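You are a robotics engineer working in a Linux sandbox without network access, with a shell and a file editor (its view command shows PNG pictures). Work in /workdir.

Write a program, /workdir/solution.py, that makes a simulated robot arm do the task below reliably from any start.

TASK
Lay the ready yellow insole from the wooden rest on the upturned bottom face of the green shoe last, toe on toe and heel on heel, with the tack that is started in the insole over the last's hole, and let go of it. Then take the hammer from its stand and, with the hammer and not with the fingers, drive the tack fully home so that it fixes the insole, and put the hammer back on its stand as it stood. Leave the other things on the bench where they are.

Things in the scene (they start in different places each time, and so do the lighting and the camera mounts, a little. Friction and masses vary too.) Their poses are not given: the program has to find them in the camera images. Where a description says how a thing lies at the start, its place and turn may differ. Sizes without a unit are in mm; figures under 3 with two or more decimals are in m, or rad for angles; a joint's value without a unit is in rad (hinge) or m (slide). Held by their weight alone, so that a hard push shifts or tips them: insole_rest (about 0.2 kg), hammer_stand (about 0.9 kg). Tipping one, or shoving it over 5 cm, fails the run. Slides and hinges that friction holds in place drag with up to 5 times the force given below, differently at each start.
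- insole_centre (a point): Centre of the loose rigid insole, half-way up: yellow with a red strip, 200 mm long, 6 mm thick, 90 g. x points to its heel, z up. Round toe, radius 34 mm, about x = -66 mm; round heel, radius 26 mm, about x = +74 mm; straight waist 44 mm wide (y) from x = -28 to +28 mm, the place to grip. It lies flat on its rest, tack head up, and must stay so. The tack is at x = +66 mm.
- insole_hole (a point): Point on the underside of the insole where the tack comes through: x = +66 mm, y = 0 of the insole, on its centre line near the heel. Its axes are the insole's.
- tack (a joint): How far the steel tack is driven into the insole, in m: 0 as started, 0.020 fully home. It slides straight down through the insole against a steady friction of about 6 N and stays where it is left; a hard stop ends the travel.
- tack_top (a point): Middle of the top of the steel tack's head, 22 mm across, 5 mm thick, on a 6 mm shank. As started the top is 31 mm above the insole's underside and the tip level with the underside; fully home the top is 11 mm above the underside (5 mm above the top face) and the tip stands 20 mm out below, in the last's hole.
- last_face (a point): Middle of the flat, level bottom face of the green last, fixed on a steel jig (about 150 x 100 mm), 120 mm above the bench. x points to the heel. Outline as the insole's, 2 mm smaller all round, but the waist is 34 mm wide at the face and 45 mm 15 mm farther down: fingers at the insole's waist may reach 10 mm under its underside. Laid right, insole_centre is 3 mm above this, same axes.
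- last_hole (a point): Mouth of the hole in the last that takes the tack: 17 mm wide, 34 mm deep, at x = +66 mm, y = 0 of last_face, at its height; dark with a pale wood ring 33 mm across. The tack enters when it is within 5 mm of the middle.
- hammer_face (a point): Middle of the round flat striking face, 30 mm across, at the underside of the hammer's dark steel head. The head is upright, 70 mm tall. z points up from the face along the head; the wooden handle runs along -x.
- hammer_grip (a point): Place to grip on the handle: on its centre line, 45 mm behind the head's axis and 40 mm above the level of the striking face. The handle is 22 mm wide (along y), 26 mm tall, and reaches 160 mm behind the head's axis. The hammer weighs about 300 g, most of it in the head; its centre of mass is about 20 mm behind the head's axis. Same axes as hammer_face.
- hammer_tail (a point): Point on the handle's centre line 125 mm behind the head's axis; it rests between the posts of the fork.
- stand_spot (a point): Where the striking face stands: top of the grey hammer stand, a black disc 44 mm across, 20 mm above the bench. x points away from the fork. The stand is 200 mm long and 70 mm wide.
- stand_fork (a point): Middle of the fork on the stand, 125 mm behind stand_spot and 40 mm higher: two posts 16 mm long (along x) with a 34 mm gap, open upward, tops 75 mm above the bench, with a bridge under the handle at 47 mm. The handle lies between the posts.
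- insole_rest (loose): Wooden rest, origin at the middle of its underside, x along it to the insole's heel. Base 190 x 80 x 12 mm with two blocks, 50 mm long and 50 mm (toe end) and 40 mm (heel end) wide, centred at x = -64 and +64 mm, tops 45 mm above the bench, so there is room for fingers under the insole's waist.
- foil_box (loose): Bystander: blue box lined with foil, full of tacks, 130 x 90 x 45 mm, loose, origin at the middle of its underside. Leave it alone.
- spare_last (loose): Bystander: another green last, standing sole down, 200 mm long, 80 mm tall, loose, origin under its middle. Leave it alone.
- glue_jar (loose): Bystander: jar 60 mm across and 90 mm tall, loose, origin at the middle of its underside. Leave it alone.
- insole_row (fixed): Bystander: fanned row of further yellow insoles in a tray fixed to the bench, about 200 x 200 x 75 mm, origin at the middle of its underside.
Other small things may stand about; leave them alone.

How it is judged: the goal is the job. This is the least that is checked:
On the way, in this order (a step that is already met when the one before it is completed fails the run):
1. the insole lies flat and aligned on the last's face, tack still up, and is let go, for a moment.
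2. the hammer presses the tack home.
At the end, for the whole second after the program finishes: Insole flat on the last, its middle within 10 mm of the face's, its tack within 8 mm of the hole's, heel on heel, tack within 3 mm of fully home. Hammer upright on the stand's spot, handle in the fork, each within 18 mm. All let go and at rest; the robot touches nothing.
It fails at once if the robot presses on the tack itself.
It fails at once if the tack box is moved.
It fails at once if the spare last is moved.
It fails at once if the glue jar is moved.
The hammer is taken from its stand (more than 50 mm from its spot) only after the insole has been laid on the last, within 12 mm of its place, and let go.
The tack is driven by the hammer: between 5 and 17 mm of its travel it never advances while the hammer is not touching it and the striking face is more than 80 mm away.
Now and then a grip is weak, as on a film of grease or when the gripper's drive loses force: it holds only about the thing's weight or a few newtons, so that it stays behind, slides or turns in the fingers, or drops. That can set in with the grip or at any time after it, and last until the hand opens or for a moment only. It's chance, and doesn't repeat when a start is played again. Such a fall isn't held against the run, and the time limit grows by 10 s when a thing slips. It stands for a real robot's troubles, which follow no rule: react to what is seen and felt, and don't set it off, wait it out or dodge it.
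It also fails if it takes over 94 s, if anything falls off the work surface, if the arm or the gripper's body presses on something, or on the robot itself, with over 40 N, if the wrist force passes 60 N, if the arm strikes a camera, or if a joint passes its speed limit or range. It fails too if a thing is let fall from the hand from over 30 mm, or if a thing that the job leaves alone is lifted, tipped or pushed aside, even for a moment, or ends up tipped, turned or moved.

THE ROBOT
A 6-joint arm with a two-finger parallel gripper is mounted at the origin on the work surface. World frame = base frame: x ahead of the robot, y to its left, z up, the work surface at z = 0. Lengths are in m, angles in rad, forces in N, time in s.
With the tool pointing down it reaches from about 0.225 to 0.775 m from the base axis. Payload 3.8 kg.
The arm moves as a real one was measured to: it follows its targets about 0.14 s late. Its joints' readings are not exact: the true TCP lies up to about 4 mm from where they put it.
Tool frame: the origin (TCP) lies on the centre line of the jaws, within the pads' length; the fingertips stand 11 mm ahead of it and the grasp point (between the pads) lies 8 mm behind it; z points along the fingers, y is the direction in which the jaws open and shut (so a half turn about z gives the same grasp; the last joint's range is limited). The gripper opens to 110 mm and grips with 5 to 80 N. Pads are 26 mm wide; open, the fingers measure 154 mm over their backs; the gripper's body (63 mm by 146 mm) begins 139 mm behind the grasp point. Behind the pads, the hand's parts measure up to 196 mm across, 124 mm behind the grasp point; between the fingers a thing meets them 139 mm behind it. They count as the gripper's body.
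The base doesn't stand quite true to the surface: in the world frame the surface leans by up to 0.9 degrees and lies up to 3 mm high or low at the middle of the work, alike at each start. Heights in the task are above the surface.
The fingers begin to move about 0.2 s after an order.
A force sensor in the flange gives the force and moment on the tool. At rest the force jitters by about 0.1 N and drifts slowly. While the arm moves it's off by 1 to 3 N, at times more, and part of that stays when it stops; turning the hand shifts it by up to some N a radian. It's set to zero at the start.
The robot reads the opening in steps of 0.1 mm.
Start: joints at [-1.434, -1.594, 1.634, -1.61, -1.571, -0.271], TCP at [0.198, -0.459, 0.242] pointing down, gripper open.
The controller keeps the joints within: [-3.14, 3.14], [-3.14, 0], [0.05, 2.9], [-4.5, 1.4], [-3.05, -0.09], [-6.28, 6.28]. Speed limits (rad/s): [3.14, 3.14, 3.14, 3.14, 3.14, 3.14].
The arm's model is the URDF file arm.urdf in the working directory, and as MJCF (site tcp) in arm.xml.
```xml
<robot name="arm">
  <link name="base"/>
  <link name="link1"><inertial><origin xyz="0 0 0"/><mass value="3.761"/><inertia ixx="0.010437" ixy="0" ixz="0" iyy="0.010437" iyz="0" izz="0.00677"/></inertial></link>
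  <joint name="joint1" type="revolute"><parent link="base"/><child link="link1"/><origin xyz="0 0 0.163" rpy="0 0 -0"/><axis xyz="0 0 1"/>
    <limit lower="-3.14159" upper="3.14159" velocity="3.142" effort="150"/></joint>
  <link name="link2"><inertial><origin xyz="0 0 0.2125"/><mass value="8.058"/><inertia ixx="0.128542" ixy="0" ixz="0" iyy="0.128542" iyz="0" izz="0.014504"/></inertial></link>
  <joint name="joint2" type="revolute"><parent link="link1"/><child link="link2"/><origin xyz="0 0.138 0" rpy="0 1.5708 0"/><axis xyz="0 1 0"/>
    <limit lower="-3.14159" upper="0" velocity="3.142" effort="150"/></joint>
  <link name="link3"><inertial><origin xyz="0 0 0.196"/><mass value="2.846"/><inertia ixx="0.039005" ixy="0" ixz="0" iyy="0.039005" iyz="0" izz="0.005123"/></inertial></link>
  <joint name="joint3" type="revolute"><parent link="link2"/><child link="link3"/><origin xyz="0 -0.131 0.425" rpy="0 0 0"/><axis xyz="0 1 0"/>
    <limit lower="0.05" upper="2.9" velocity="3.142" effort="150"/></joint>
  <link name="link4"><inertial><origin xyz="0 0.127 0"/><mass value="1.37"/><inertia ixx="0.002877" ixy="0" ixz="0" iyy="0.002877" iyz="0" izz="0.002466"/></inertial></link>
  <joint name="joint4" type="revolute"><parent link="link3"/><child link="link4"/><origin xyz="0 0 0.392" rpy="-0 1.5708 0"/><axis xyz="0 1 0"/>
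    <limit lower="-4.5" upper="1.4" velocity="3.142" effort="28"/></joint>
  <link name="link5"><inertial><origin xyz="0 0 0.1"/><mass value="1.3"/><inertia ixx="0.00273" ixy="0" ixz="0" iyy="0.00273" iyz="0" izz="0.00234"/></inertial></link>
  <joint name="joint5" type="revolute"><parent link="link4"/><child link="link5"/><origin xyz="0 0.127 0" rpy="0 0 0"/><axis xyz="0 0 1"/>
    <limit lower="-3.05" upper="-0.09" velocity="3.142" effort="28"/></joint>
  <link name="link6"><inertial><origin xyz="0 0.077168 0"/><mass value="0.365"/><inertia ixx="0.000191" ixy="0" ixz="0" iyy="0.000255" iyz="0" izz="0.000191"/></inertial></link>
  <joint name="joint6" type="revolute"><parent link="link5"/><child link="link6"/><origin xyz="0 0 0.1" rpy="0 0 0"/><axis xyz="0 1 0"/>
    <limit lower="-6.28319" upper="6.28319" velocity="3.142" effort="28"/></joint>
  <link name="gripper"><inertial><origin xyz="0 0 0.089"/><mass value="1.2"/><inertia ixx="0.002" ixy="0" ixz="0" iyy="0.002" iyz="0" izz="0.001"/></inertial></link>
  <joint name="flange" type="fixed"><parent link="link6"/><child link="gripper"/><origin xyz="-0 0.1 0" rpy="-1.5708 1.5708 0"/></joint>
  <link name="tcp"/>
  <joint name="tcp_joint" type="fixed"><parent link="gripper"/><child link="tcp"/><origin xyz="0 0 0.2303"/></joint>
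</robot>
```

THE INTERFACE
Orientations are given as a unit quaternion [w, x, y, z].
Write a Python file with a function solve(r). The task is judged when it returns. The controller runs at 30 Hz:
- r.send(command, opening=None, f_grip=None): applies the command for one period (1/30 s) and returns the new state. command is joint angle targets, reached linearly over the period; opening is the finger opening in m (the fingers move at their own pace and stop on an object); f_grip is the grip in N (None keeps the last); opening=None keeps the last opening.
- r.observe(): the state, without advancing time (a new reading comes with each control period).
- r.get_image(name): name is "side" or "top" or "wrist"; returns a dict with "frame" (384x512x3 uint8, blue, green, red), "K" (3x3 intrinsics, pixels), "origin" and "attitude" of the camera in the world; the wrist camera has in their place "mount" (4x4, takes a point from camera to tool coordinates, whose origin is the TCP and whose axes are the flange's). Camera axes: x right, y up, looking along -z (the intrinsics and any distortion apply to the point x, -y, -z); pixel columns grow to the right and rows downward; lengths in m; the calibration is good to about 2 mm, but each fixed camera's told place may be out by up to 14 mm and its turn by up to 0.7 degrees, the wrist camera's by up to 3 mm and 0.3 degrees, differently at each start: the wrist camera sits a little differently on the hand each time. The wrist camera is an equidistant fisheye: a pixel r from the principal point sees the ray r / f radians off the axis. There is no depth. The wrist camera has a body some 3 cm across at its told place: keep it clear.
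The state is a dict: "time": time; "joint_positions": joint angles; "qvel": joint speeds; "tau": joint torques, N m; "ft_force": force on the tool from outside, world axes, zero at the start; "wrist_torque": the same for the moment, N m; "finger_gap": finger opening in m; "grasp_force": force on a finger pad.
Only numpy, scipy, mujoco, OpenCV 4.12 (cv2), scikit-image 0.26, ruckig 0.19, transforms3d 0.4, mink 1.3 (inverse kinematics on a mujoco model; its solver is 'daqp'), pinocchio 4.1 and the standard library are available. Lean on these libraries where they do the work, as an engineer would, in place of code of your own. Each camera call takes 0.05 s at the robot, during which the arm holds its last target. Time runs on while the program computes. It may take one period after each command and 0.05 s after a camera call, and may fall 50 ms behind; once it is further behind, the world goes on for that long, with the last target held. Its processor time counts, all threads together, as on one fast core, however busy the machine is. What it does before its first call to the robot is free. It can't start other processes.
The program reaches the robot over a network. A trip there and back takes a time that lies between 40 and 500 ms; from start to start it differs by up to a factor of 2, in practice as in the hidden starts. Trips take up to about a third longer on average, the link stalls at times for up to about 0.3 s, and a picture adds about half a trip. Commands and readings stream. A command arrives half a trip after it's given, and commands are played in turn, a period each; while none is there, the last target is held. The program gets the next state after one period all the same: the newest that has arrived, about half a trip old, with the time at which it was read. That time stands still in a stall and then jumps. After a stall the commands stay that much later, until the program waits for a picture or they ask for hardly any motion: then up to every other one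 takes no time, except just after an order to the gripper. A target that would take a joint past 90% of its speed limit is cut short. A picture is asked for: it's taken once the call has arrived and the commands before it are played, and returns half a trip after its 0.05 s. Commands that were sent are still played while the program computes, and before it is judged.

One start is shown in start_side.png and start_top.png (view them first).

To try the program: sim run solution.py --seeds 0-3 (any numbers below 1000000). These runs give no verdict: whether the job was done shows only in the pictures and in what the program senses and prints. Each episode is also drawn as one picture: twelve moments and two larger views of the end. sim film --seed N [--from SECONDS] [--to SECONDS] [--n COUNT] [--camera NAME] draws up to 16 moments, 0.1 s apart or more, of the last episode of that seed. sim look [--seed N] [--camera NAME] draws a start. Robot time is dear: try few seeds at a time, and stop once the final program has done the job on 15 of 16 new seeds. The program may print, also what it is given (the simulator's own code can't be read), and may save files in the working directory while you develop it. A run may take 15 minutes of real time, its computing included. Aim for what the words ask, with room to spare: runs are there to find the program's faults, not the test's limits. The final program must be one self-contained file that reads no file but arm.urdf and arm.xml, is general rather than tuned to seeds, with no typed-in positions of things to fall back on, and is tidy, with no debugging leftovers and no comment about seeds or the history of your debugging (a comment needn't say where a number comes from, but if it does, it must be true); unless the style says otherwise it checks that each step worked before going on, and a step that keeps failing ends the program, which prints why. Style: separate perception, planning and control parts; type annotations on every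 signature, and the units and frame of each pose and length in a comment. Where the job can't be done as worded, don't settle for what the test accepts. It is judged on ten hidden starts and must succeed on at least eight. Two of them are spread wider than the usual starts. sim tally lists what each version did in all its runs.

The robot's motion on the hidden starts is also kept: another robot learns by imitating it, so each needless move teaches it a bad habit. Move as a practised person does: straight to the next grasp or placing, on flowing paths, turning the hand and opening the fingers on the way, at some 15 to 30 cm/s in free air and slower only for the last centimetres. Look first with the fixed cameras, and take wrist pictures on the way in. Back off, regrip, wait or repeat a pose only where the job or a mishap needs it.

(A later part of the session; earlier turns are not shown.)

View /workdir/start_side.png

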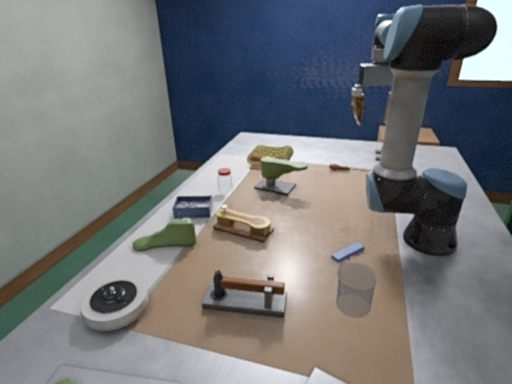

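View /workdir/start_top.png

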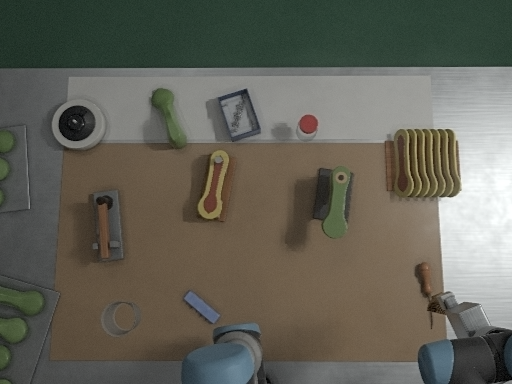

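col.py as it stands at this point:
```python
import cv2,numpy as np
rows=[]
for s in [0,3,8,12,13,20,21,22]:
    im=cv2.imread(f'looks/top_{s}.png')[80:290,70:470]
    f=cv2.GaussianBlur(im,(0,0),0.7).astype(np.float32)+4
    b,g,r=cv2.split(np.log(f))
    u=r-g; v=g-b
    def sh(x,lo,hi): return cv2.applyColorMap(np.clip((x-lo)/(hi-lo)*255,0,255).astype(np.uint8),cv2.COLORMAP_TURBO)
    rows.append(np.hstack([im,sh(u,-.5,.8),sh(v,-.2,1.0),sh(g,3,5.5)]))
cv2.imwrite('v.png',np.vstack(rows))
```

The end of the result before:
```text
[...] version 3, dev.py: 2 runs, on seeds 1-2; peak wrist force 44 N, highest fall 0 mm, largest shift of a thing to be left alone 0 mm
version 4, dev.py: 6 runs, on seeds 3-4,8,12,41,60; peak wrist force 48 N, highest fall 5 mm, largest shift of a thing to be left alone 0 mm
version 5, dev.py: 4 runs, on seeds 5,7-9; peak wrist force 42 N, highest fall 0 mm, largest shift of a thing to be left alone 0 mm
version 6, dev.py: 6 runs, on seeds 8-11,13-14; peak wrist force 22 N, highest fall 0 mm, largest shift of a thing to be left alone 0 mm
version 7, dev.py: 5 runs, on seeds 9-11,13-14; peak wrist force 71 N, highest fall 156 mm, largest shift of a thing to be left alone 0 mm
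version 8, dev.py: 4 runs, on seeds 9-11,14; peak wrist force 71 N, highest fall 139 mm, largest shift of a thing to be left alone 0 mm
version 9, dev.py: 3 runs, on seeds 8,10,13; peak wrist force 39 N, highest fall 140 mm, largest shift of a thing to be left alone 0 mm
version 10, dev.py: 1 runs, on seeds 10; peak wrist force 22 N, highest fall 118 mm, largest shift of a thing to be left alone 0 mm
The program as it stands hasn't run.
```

```bash
cd /workdir && sed -n 620,1100p solution.py
```

```bash
cd /workdir && cat > t17.py <<'E'
exec(open('an.py').read())
import glob
d=pickle.load(open(sorted(glob.glob('data/cap*'))[0],'rb'))['top'];out=[]
for s in (304,271,284,227,257,294):
    d['frame']=cv2.imread(f'looks/top_{s}.png');v=fixed_view(d)
    im=cv2.resize(d['frame'],None,fx=2,fy=2,interpolation=cv2.INTER_CUBIC)
    for m,z,c in((INSOLE,.045,(255,0,255)),(LAST,.12,(255,255,0)),(STAND,.02,(0,0,255))):
        F=search(v,m,z)
        for i,f in enumerate(F):
            if f.quality<.6*F[0].quality: continue
            p=(v.project(apply(f.pose,np.array([[-.1,0,0],[.1,0,0]]) if m is not STAND else np.array([[-.16,0,0],[.03,0,0]])))*2+.5).astype(int)
            cv2.arrowedLine(im,tuple(p[0]),tuple(p[1]),c,2 if i==0 else 1,cv2.LINE_AA,tipLength=.08)
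            cv2.putText(im,'%.2f'%f.quality,tuple(p[1]+[0,12*i]),0,.5,c,1)
    cv2.putText(im,str(s),(160,90),0,.8,(0,255,255),2);out.append(im[60:700,150:900])
cv2.imwrite('v.png',np.vstack([np.hstack(out[:3]),np.hstack(out[3:])]))
E
python t17.py
```

View /workdir/v.png

```text
            result = timer.update(self.request, output)
            output.pass_to_input(self.request)
            yield from_waypoint(np.array([np.interp(output.new_position[0], self.run, column)
                                          for column in self.points.T]))


class Kinematics:
    """Joint angles (rad) to hand poses and back."""

    def __init__(self) -> None:
        model = mujoco.MjModel.from_xml_path("arm.xml")
        self.configuration = mink.Configuration(model)
        self.task = mink.FrameTask("tcp", "site", position_cost=1.0, orientation_cost=0.3)
        self.limits = [mink.ConfigurationLimit(model, min_distance_from_limits=0.03)]

    def hand(self, joints: Array) -> Array:
        """The hand's world pose at these joint angles."""
        self.configuration.update(joints)
        tool = self.configuration.get_transform_frame_to_world("tcp", "site")
        return tool.as_matrix() @ HAND_TO_TOOL

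    def joints(self, hand: Array, near: Array) -> Array:
        """Joint angles for a world pose of the hand that is close to the pose at `near`."""
        self.configuration.update(near)
        self.task.set_target(mink.SE3.from_matrix(hand @ HAND_TO_TOOL))
        for _ in range(2):
            change = mink.solve_ik(self.configuration, [self.task], 1.0, "daqp", 1e-5,
                                   limits=self.limits)
            self.configuration.integrate_inplace(change, 1.0)
        return self.configuration.q.copy()


# ======================================================================================
# Control
# ======================================================================================

SHOULDER_STIFFNESS = 3700.0  # N m/rad, as measured by pressing down at several reaches


class Slipped(Exception):
    """The thing in the hand is gone, or is no longer held as it was."""


class Arm:
    """Motion, grip, touch and pictures on top of the robot's interface."""

    def __init__(self, robot: Any, kinematics: Kinematics) -> None:
        self.robot, self.kinematics = robot, kinematics
        self.state = robot.observe()
        self.command = np.array(self.state["joint_positions"])  # rad
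        self.target = kinematics.hand(self.command)  # commanded hand pose
        self.opening: float | None = None  # m
        self.grip: float | None = None  # N
        self.held_width: float | None = None  # m, of the thing that is held
        self.last_held_at = self.target  # hand pose at which a thing was last felt in the fingers
        self.forces: deque[float] = deque([0.0], maxlen=15)  # N, latest readings of world z
        self.zero = 0.0  # N, the reading without contact

    @property
    def hand(self) -> Array:
        """The measured hand pose."""
        return self.kinematics.hand(self.state["joint_positions"])

    @property
    def gap(self) -> float:
        """The measured finger gap, m."""
        return float(self.state["finger_gap"])

    @property
    def load(self) -> float:
        """The upward push on the tool since the last `tare`, N."""
        return float(np.mean(list(self.forces)[-2:])) - self.zero

    def tare(self) -> None:
        """Take the force of the last half second as free of contact."""
        self.zero = float(np.median(self.forces))

    def step(self, hand: Array | None = None) -> None:
        """Command a hand pose, or hold the last one, for one period."""
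        if hand is not None:
            self.target, self.command = hand, self.kinematics.joints(hand, self.command)
        self.state = self.robot.send(self.command, self.opening, self.grip)
        self.forces.append(float(self.state["ft_force"][2]))
        if not self.lost_hold() and self.opening == 0.0:
            self.last_held_at = self.hand

    def lost_hold(self) -> bool:
        """Whether the fingers have closed past the thing they were holding."""
        return self.held_width is not None and self.gap < 0.7 * self.held_width

    def check_hold(self) -> None:
        """Raise Slipped if the thing in the hand is gone."""
        if self.lost_hold():
            self.held_width = None
            raise Slipped("it left the fingers")

    def move(self, *hands: Array, rounding: float = 0.07,
             final_grip: float | None = None) -> None:
        """Run through hand poses; stop early if the thing in the hand is lost.

        `rounding` (m) is how far from a corner the path begins to bend. `final_grip` (N)
        becomes the grip for the last few centimetres.
        """
        motion = Motion([self.target, *hands], rounding)
        for hand in motion:
            if final_grip and np.linalg.norm(hand[:3, 3] - hands[-1][:3, 3]) < 0.04:
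                self.grip = final_grip
            self.step(hand)
            if self.lost_hold():
                motion.brake()
        self.check_hold()

    def settle(self, within: float) -> None:
        """Wait until the arm, which lags, is within this many m of its target."""
        for _ in range(30):
            if np.linalg.norm(self.hand[:3, 3] - self.target[:3, 3]) < within:
                return
            self.step()

    def creep(self, floor: float, limit: float, speed: float, push: float) -> bool:
        """Go straight down until the load passes `limit` N (True) or the TCP is at z = floor.

        The command moves at up to `speed` m/s, but never gets so far ahead of the measured
        height that a blocked hand would press with over `push` N, even if the link stalls.
        """
        stiffness = SHOULDER_STIFFNESS / np.sum(self.target[:2, 3] ** 2)  # N/m
        waited = 0  # periods without headway
        while waited < 30:
            self.check_hold()
            height, commanded = self.hand[2, 3], self.target[2, 3]
            if self.load > limit:
                return True
            if height < floor + 0.0005:
                return False
            lowest = max(height - push / stiffness, floor - max(self.load, 0) / stiffness)
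            drop = float(np.clip(commanded - lowest, 0, speed * PERIOD))
            waited = waited + 1 if drop < 2e-5 else 0
            self.step(raised(self.target, -drop))
        return self.load > limit / 2

    def ease_off(self, lift: float = 0.0) -> None:
        """Take the load off a contact by commanding the measured height plus `lift` m."""
        self.step(raised(self.target, self.hand[2, 3] + lift - self.target[2, 3]))

    def close(self, width: float, force: float) -> None:
        """Grip a thing `width` m wide with `force` N, and check that it is held firmly."""
        self.settle(0.008)  # the fingers start late, by which time the arm has arrived
        self.opening, self.grip = 0.0, force
        for _ in range(36):
            self.step()
            if 0.7 * width < self.gap < width + 0.006 and self.state["grasp_force"] > 0.7 * force:
                self.held_width = width
                return
        raise Slipped(f"the fingers closed to {1000 * self.gap:.0f} mm "
                      f"with {self.state['grasp_force']:.0f} N")

    def release(self, opening: float) -> None:
        """Open to `opening` m and wait until the pads are off the thing."""
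        free = min(self.gap + 0.005, opening - 0.002)
        self.opening, self.held_width = opening, None
        for _ in range(45):
            self.step()
            if self.gap > free:
                return
        raise StepFailed("the fingers do not open")

    def look(self) -> View:
        """A wrist picture, taken once the arm has all but stopped."""
        self.settle(0.002)
        picture = self.robot.get_image("wrist")
        self.state = self.robot.observe()
        self.check_hold()
        return wrist_view(picture, self.hand, self.gap)

    def look_from_top(self) -> View:
        """A picture from the camera over the bench."""
        picture = self.robot.get_image("top")
        self.state = self.robot.observe()
        return fixed_view(picture)


# ======================================================================================
# The job
# ======================================================================================

TRIES = 4  # for each step
CROSSING = 0.175  # m, TCP height at which the fingers clear everything on the bench
INSOLE_OPENING, HAMMER_OPENING = 0.072, 0.054  # m
INSOLE_GRIP, HAMMER_GRIP, YIELDING_GRIP = 30.0, 80.0, 14.0  # N
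MAX_TACK_DRAG = 30.0  # N
# Hand poses in the thing's own frame.
INSOLE_HOLD = pose(z=0.0055)  # the fingertips reach 5.5 mm under the insole
SHALLOW_HOLD = pose(z=0.009)  # 2 mm under it, for taking it off the last again
HAMMER_HOLD = pose(x=-0.030, z=0.031)  # near the head: its weight and the tack get little leverage


class Job:
    """The steps of the job, each checked, and what is known of where things are."""

    def __init__(self, arm: Arm) -> None:
        self.arm = arm
        self.parked = arm.target  # a hand pose that leaves the top camera's view free
        top = arm.look_from_top()
        # World poses, refined by the wrist camera as the job goes on.
        self.insole = self.spot(top, INSOLE, REST_HEIGHT)
        self.last = self.spot(top, LAST, LAST_HEIGHT)
        self.stand = self.spot(top, STAND, STAND_HEIGHT)
        self.hammer, self.rest = self.stand, self.insole  # the rest's pose is that of its top
        self.insole_fell = False
        self.tack_proud = TACK_UP - TACK_HOME  # m of travel left

    @staticmethod
    def spot(top: View, model: Model, height: float) -> Array:
        """A thing's rough pose from the top camera, given its height over the bench (m)."""
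        seen = search(top, model, height)[0]
        if seen.quality < 0.15:
            raise StepFailed(f"the top camera does not show the {model.name}")
        return seen.pose

    def run(self) -> None:
        """Do the whole job; raises StepFailed if a step keeps failing."""
        self.first_look_at_insole()
        self.lay_insole()
        self.look_at_stand()
        for _ in range(TRIES):
            home = self.use_hammer()
            self.rack_hammer()
            if home:
                print("Done: the insole is tacked to the last and the hammer is on its stand.")
                return
            # A tack that is well into the hole holds the insole in its place.
            if self.tack_proud > 0.012 and not is_laid(self.insole, self.last):
                self.look_at_insole(self.last, rise=0.055)
                self.lay_insole()
                self.rack_hammer()
        raise StepFailed("the tack would not go home")

    def look_from(self, hand: Array, opening: float) -> View:
        """Take the empty hand to a pose, opening it (m) on the way, and look."""
        self.arm.opening = opening
        self.arm.move(*over_to(self.arm.target, hand, CROSSING))
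        return self.arm.look()

    # ---- The insole ------------------------------------------------------------------

    def first_look_at_insole(self) -> None:
        """Measure the insole, and take the top camera's error out of the other poses."""
        rough = self.insole
        self.look_at_insole(rough)
        error = pose(*(self.insole - rough)[:2, 3])
        self.last, self.stand, self.rest = error @ self.last, error @ self.stand, self.insole

    def look_at_insole(self, guess: Array, rise: float = 0.08) -> None:
        """Measure the insole from `rise` m above where it is expected."""
        view = self.look_from(levelled(guess) @ pose(z=rise), INSOLE_OPENING)
        seen = locate(view, INSOLE, guess)
        if seen.quality > 0.85:
            self.insole = levelled(seen.pose)
        else:
            self.find_insole(guess)

    def find_insole(self, lost_at: Array) -> None:
        """Search for the insole around a pose, by the top camera if the wrist's fails."""
        guess = lost_at
        for _ in range(TRIES - 1):
            view = self.look_from(at_least(levelled(guess) @ pose(x=-0.05), 0.19), 0.09)
            seen = locate_fallen_insole(view, lost_at)
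            if seen.quality > 0.8 and offset(seen.pose, guess) < 0.08:
                self.insole, self.insole_fell = squared_up(seen.pose), True
                return
            if seen.quality < CONVINCING:
                self.arm.move(self.parked)
                self.arm.settle(0.01)
                seen = search(self.arm.look_from_top(), INSOLE, REST_HEIGHT / 2)[0]
                if seen.quality < 0.4 or offset(seen.pose, lost_at) > FALL_RANGE:
                    break
            guess = seen.pose
        raise StepFailed("the insole is not lying tack up anywhere that it can be picked up")

    def lay_insole(self) -> None:
        """Bring the insole from wherever it lies onto the last."""
        for attempt in range(TRIES + 1):
            if is_laid(self.insole, self.last):
                return
            if attempt == TRIES:
                raise StepFailed("the insole would not stay in its place on the last")
            try:
                self.set_on_last(self.carry_to_last(self.take_insole()))
                self.look_at_insole(self.last, rise=0.055)
            except Slipped as slip:
                print(f"The insole slipped: {slip}.")
                self.arm.release(INSOLE_OPENING)
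                lost_at = self.arm.last_held_at
                if offset(lost_at, self.insole) < 0.03 and not self.insole_fell:
                    self.look_at_insole(self.insole)
                else:
                    self.find_insole(lost_at)

    def obstacles(self) -> Array:
        """World points (n, 3) in m on the known things that stand higher than the insole."""
        points = np.vstack([  # the last's toe and body; the stand, hammer and fork; the rest
            block(self.last, (-98, -35), 34, 0), block(self.last, (-35, 100), 27, 0),
            block(self.stand, (-165, 35), 35, 0), block(self.stand, (-160, 15), 13, 58),
            block(self.stand, (-133, -117), 31, 55),
            block(self.rest, (-89, -39), 25, 0), block(self.rest, (39, 89), 20, 0)])
        return points[apply(inv(self.insole), points)[:, 2] > 0.008]

    def take_insole(self) -> Array:
        """Grip the insole by its waist; returns its pose in the hand frame."""
        arm = self.arm
        if self.insole_fell:
            arm.opening = INSOLE_WAIST + 0.014
            hand = clear_hold(self.insole, arm.opening, self.obstacles())
            arm.move(*over_to(arm.target, raised(hand, 0.022), CROSSING))
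            arm.tare()
            # The fingertips may meet whatever it has landed on.
            if arm.creep(hand[2, 3], limit=3.0, speed=0.012, push=30.0):
                arm.ease_off(0.001)
        else:
            on_last = self.insole[2, 3] > LAST_HEIGHT - 0.015
            hand = self.insole @ (SHALLOW_HOLD if on_last else INSOLE_HOLD)
            arm.move(raised(hand, 0.045), hand)
        arm.close(INSOLE_WAIST, INSOLE_GRIP)
        return inv(arm.target) @ self.insole

    def carry_to_last(self, held: Array) -> Array:
        """Carry the insole to where one picture shows both it and the whole last.

        Measures the last, and returns the insole's pose in the hand frame. As both come
        from the same picture, the errors of the camera's mount and of the joints cancel.
        """
        arm = self.arm
        for _ in range(TRIES):
            lookout = beside(self.last, arm.target, -0.085, 0.09, 0.05) @ inv(held)
            arm.move(at_least(arm.target, lookout[2, 3] - 0.015), lookout)
            view = arm.look()
            last = locate(view, LAST, self.last)
            if last.quality > CONVINCING:
                break
            self.last = search(view, LAST, LAST_HEIGHT)[0].pose
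        else:
            raise StepFailed("the wrist camera does not show the last")
        self.last = levelled(last.pose)
        fits = []
        for turn in (0.0, -0.2, 0.2, -0.45, 0.45):
            fits.append(measure(view, INSOLE, arm.hand @ turned_in_hand(turn) @ held, BETWEEN_PADS))
            if fits[-1].quality > 0.9:
                break
        return squared_up(inv(arm.hand) @ max(fits, key=lambda seen: seen.quality).pose)

    def set_on_last(self, held: Array) -> None:
        """Lower the insole until it touches the last, and let go."""
        arm, hand = self.arm, self.last @ inv(held)
        arm.move(raised(hand, 0.03), raised(hand, 0.004), rounding=0.05)
        arm.tare()
        if arm.creep(hand[2, 3] - 0.004, limit=2.5, speed=0.008, push=22.0):
            arm.ease_off()
        arm.release(INSOLE_OPENING)
        self.insole_fell = False

    # ---- The hammer ------------------------------------------------------------------

    def look_at_stand(self) -> None:
        """Measure the stand and the hammer on it."""
        for _ in range(TRIES):
            view = self.look_from(self.stand @ pose(-0.055, 0, 0.1), HAMMER_OPENING)
            seen = locate(view, STAND, self.stand)
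            if seen.quality > CONVINCING:
                self.stand = levelled(seen.pose)
                self.measure_hammer(view)
                return
            self.stand = search(view, STAND, STAND_HEIGHT)[0].pose
        raise StepFailed("the wrist camera does not show the hammer stand")

    def measure_hammer(self, view: View) -> None:
        """Measure the hammer in a picture of the stand."""
        seen = locate_hammer(view, self.stand)
        if seen.quality < 0.55:
            raise StepFailed("the hammer is not upright on its stand and cannot be taken")
        self.hammer = seen.pose

    def take_hammer(self) -> Array:
        """Grip the hammer by its handle; returns its pose in the hand frame."""
        hand = self.hammer @ HAMMER_HOLD
        self.arm.move(raised(hand, 0.055), hand)
        self.arm.close(HANDLE_WIDTH, HAMMER_GRIP)
        return inv(HAMMER_HOLD)

    def use_hammer(self) -> bool:
        """Take the hammer, press the tack, set the hammer back. True if the tack is home."""
        home = False
        try:
            held = self.take_hammer()
            home = self.check_tack(held, self.press_tack(held))
            self.set_on_stand(held)
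        except Slipped as slip:
            print(f"The hammer slipped: {slip}.")
            self.arm.release(HAMMER_OPENING)
        return home

    def press_tack(self, held: Array) -> bool:
        """Press the tack down with the face. True if a stop is felt about where it is due."""
        arm = self.arm
        home = self.insole @ pose(TACK_X, 0, TACK_HOME) @ inv(held)  # hand pose, tack home
        above = raised(home, self.tack_proud + 0.005)
        arm.move(*over_to(arm.target, above, home[2, 3] + 0.055), rounding=0.06)
        arm.tare()
        if not arm.creep(home[2, 3] - 0.006, limit=3.5, speed=0.015, push=40.0):
            return False
        touch = arm.hand[2, 3]  # m, world z
        travel = min(self.tack_proud, touch - home[2, 3] + 0.005)  # m
        limit, jammed = MAX_TACK_DRAG + 7.0, False  # N
        if travel > 0.008:
            # Learn the tack's friction on the first stretch, then watch for a rise beyond it.
            jammed = arm.creep(touch - 0.004, limit, speed=0.015, push=45.0)
            limit = min(arm.load, MAX_TACK_DRAG) + 8.0
            jammed = jammed or arm.creep(touch - travel + 0.002, limit, speed=0.018,
                                         push=max(40.0, limit + 10.0))
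        stopped = not jammed and arm.creep(touch - travel - 0.006, limit, speed=0.004, push=46.0)
        arm.ease_off()
        return stopped

    def check_tack(self, held: Array, felt_stop: bool) -> bool:
        """Look past the hammer on the way back to the stand. True if the tack is home."""
        arm = self.arm
        lookout = beside(self.insole, self.stand, TACK_X, 0.075, TACK_UP + 0.025) @ inv(held)
        arm.move(at_least(arm.target, lookout[2, 3]), lookout, rounding=0.03)
        view = arm.look()
        seen = measure(view, INSOLE, self.insole, BARELY_MOVED)
        if seen.quality < CONVINCING:
            seen = locate(view, INSOLE, self.insole)
        self.insole = squared_up(seen.pose)
        proud = tack_rise(view, self.insole) - TACK_HOME  # m, good to about 2 mm
        print(f"The tack is seen {1000 * proud:.1f} mm from home; stop felt: {felt_stop}.")
        self.tack_proud = float(np.clip(proud, 0, TACK_UP - TACK_HOME))
        return seen.quality > CONVINCING and proud < (0.0035 if felt_stop else 0.0005)

    def set_on_stand(self, held: Array) -> None:
        """Lower the hammer onto the spot and into the fork, and let go.

        The grip is eased at the end, so that a hammer that has shifted in the fingers is
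        righted by the stand instead of being driven into it.
        """
        arm, hand = self.arm, self.stand @ inv(held)
        crossing = hand[2, 3] + LAST_HEIGHT + 0.03
        arm.move(at_least(arm.target, crossing), at_least(hand, crossing), raised(hand, 0.002),
                 rounding=0.06, final_grip=YIELDING_GRIP)
        arm.tare()
        arm.settle(0.003)
        if arm.creep(hand[2, 3] - 0.012, limit=4.5, speed=0.008, push=22.0):
            arm.ease_off()
        arm.release(HAMMER_OPENING)

    def rack_hammer(self) -> None:
        """See from above that the hammer is in its place on the stand; put it right if not."""
        for _ in range(TRIES):
            view = self.look_from(self.stand @ pose(-0.045, 0, 0.1), HAMMER_OPENING)
            seen = measure(view, STAND, self.stand, SAME_HEIGHT)
            if seen.quality > CONVINCING:
                self.stand = levelled(seen.pose)
            self.measure_hammer(view)
            if is_racked(self.hammer, self.stand):
                return
            try:
                self.set_on_stand(self.take_hammer())
            except Slipped as slip:
                print(f"The hammer slipped: {slip}.")
                self.arm.release(HAMMER_OPENING)
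        raise StepFailed("the hammer would not stay on its stand")


def solve(r: Any) -> None:
    """Do the job on the robot `r`; if a step keeps failing, say why and stop."""
    arm = Arm(r, Kinematics())
    try:
        Job(arm).run()
    except StepFailed as reason:
        print(f"Stopped: {reason}.")
```

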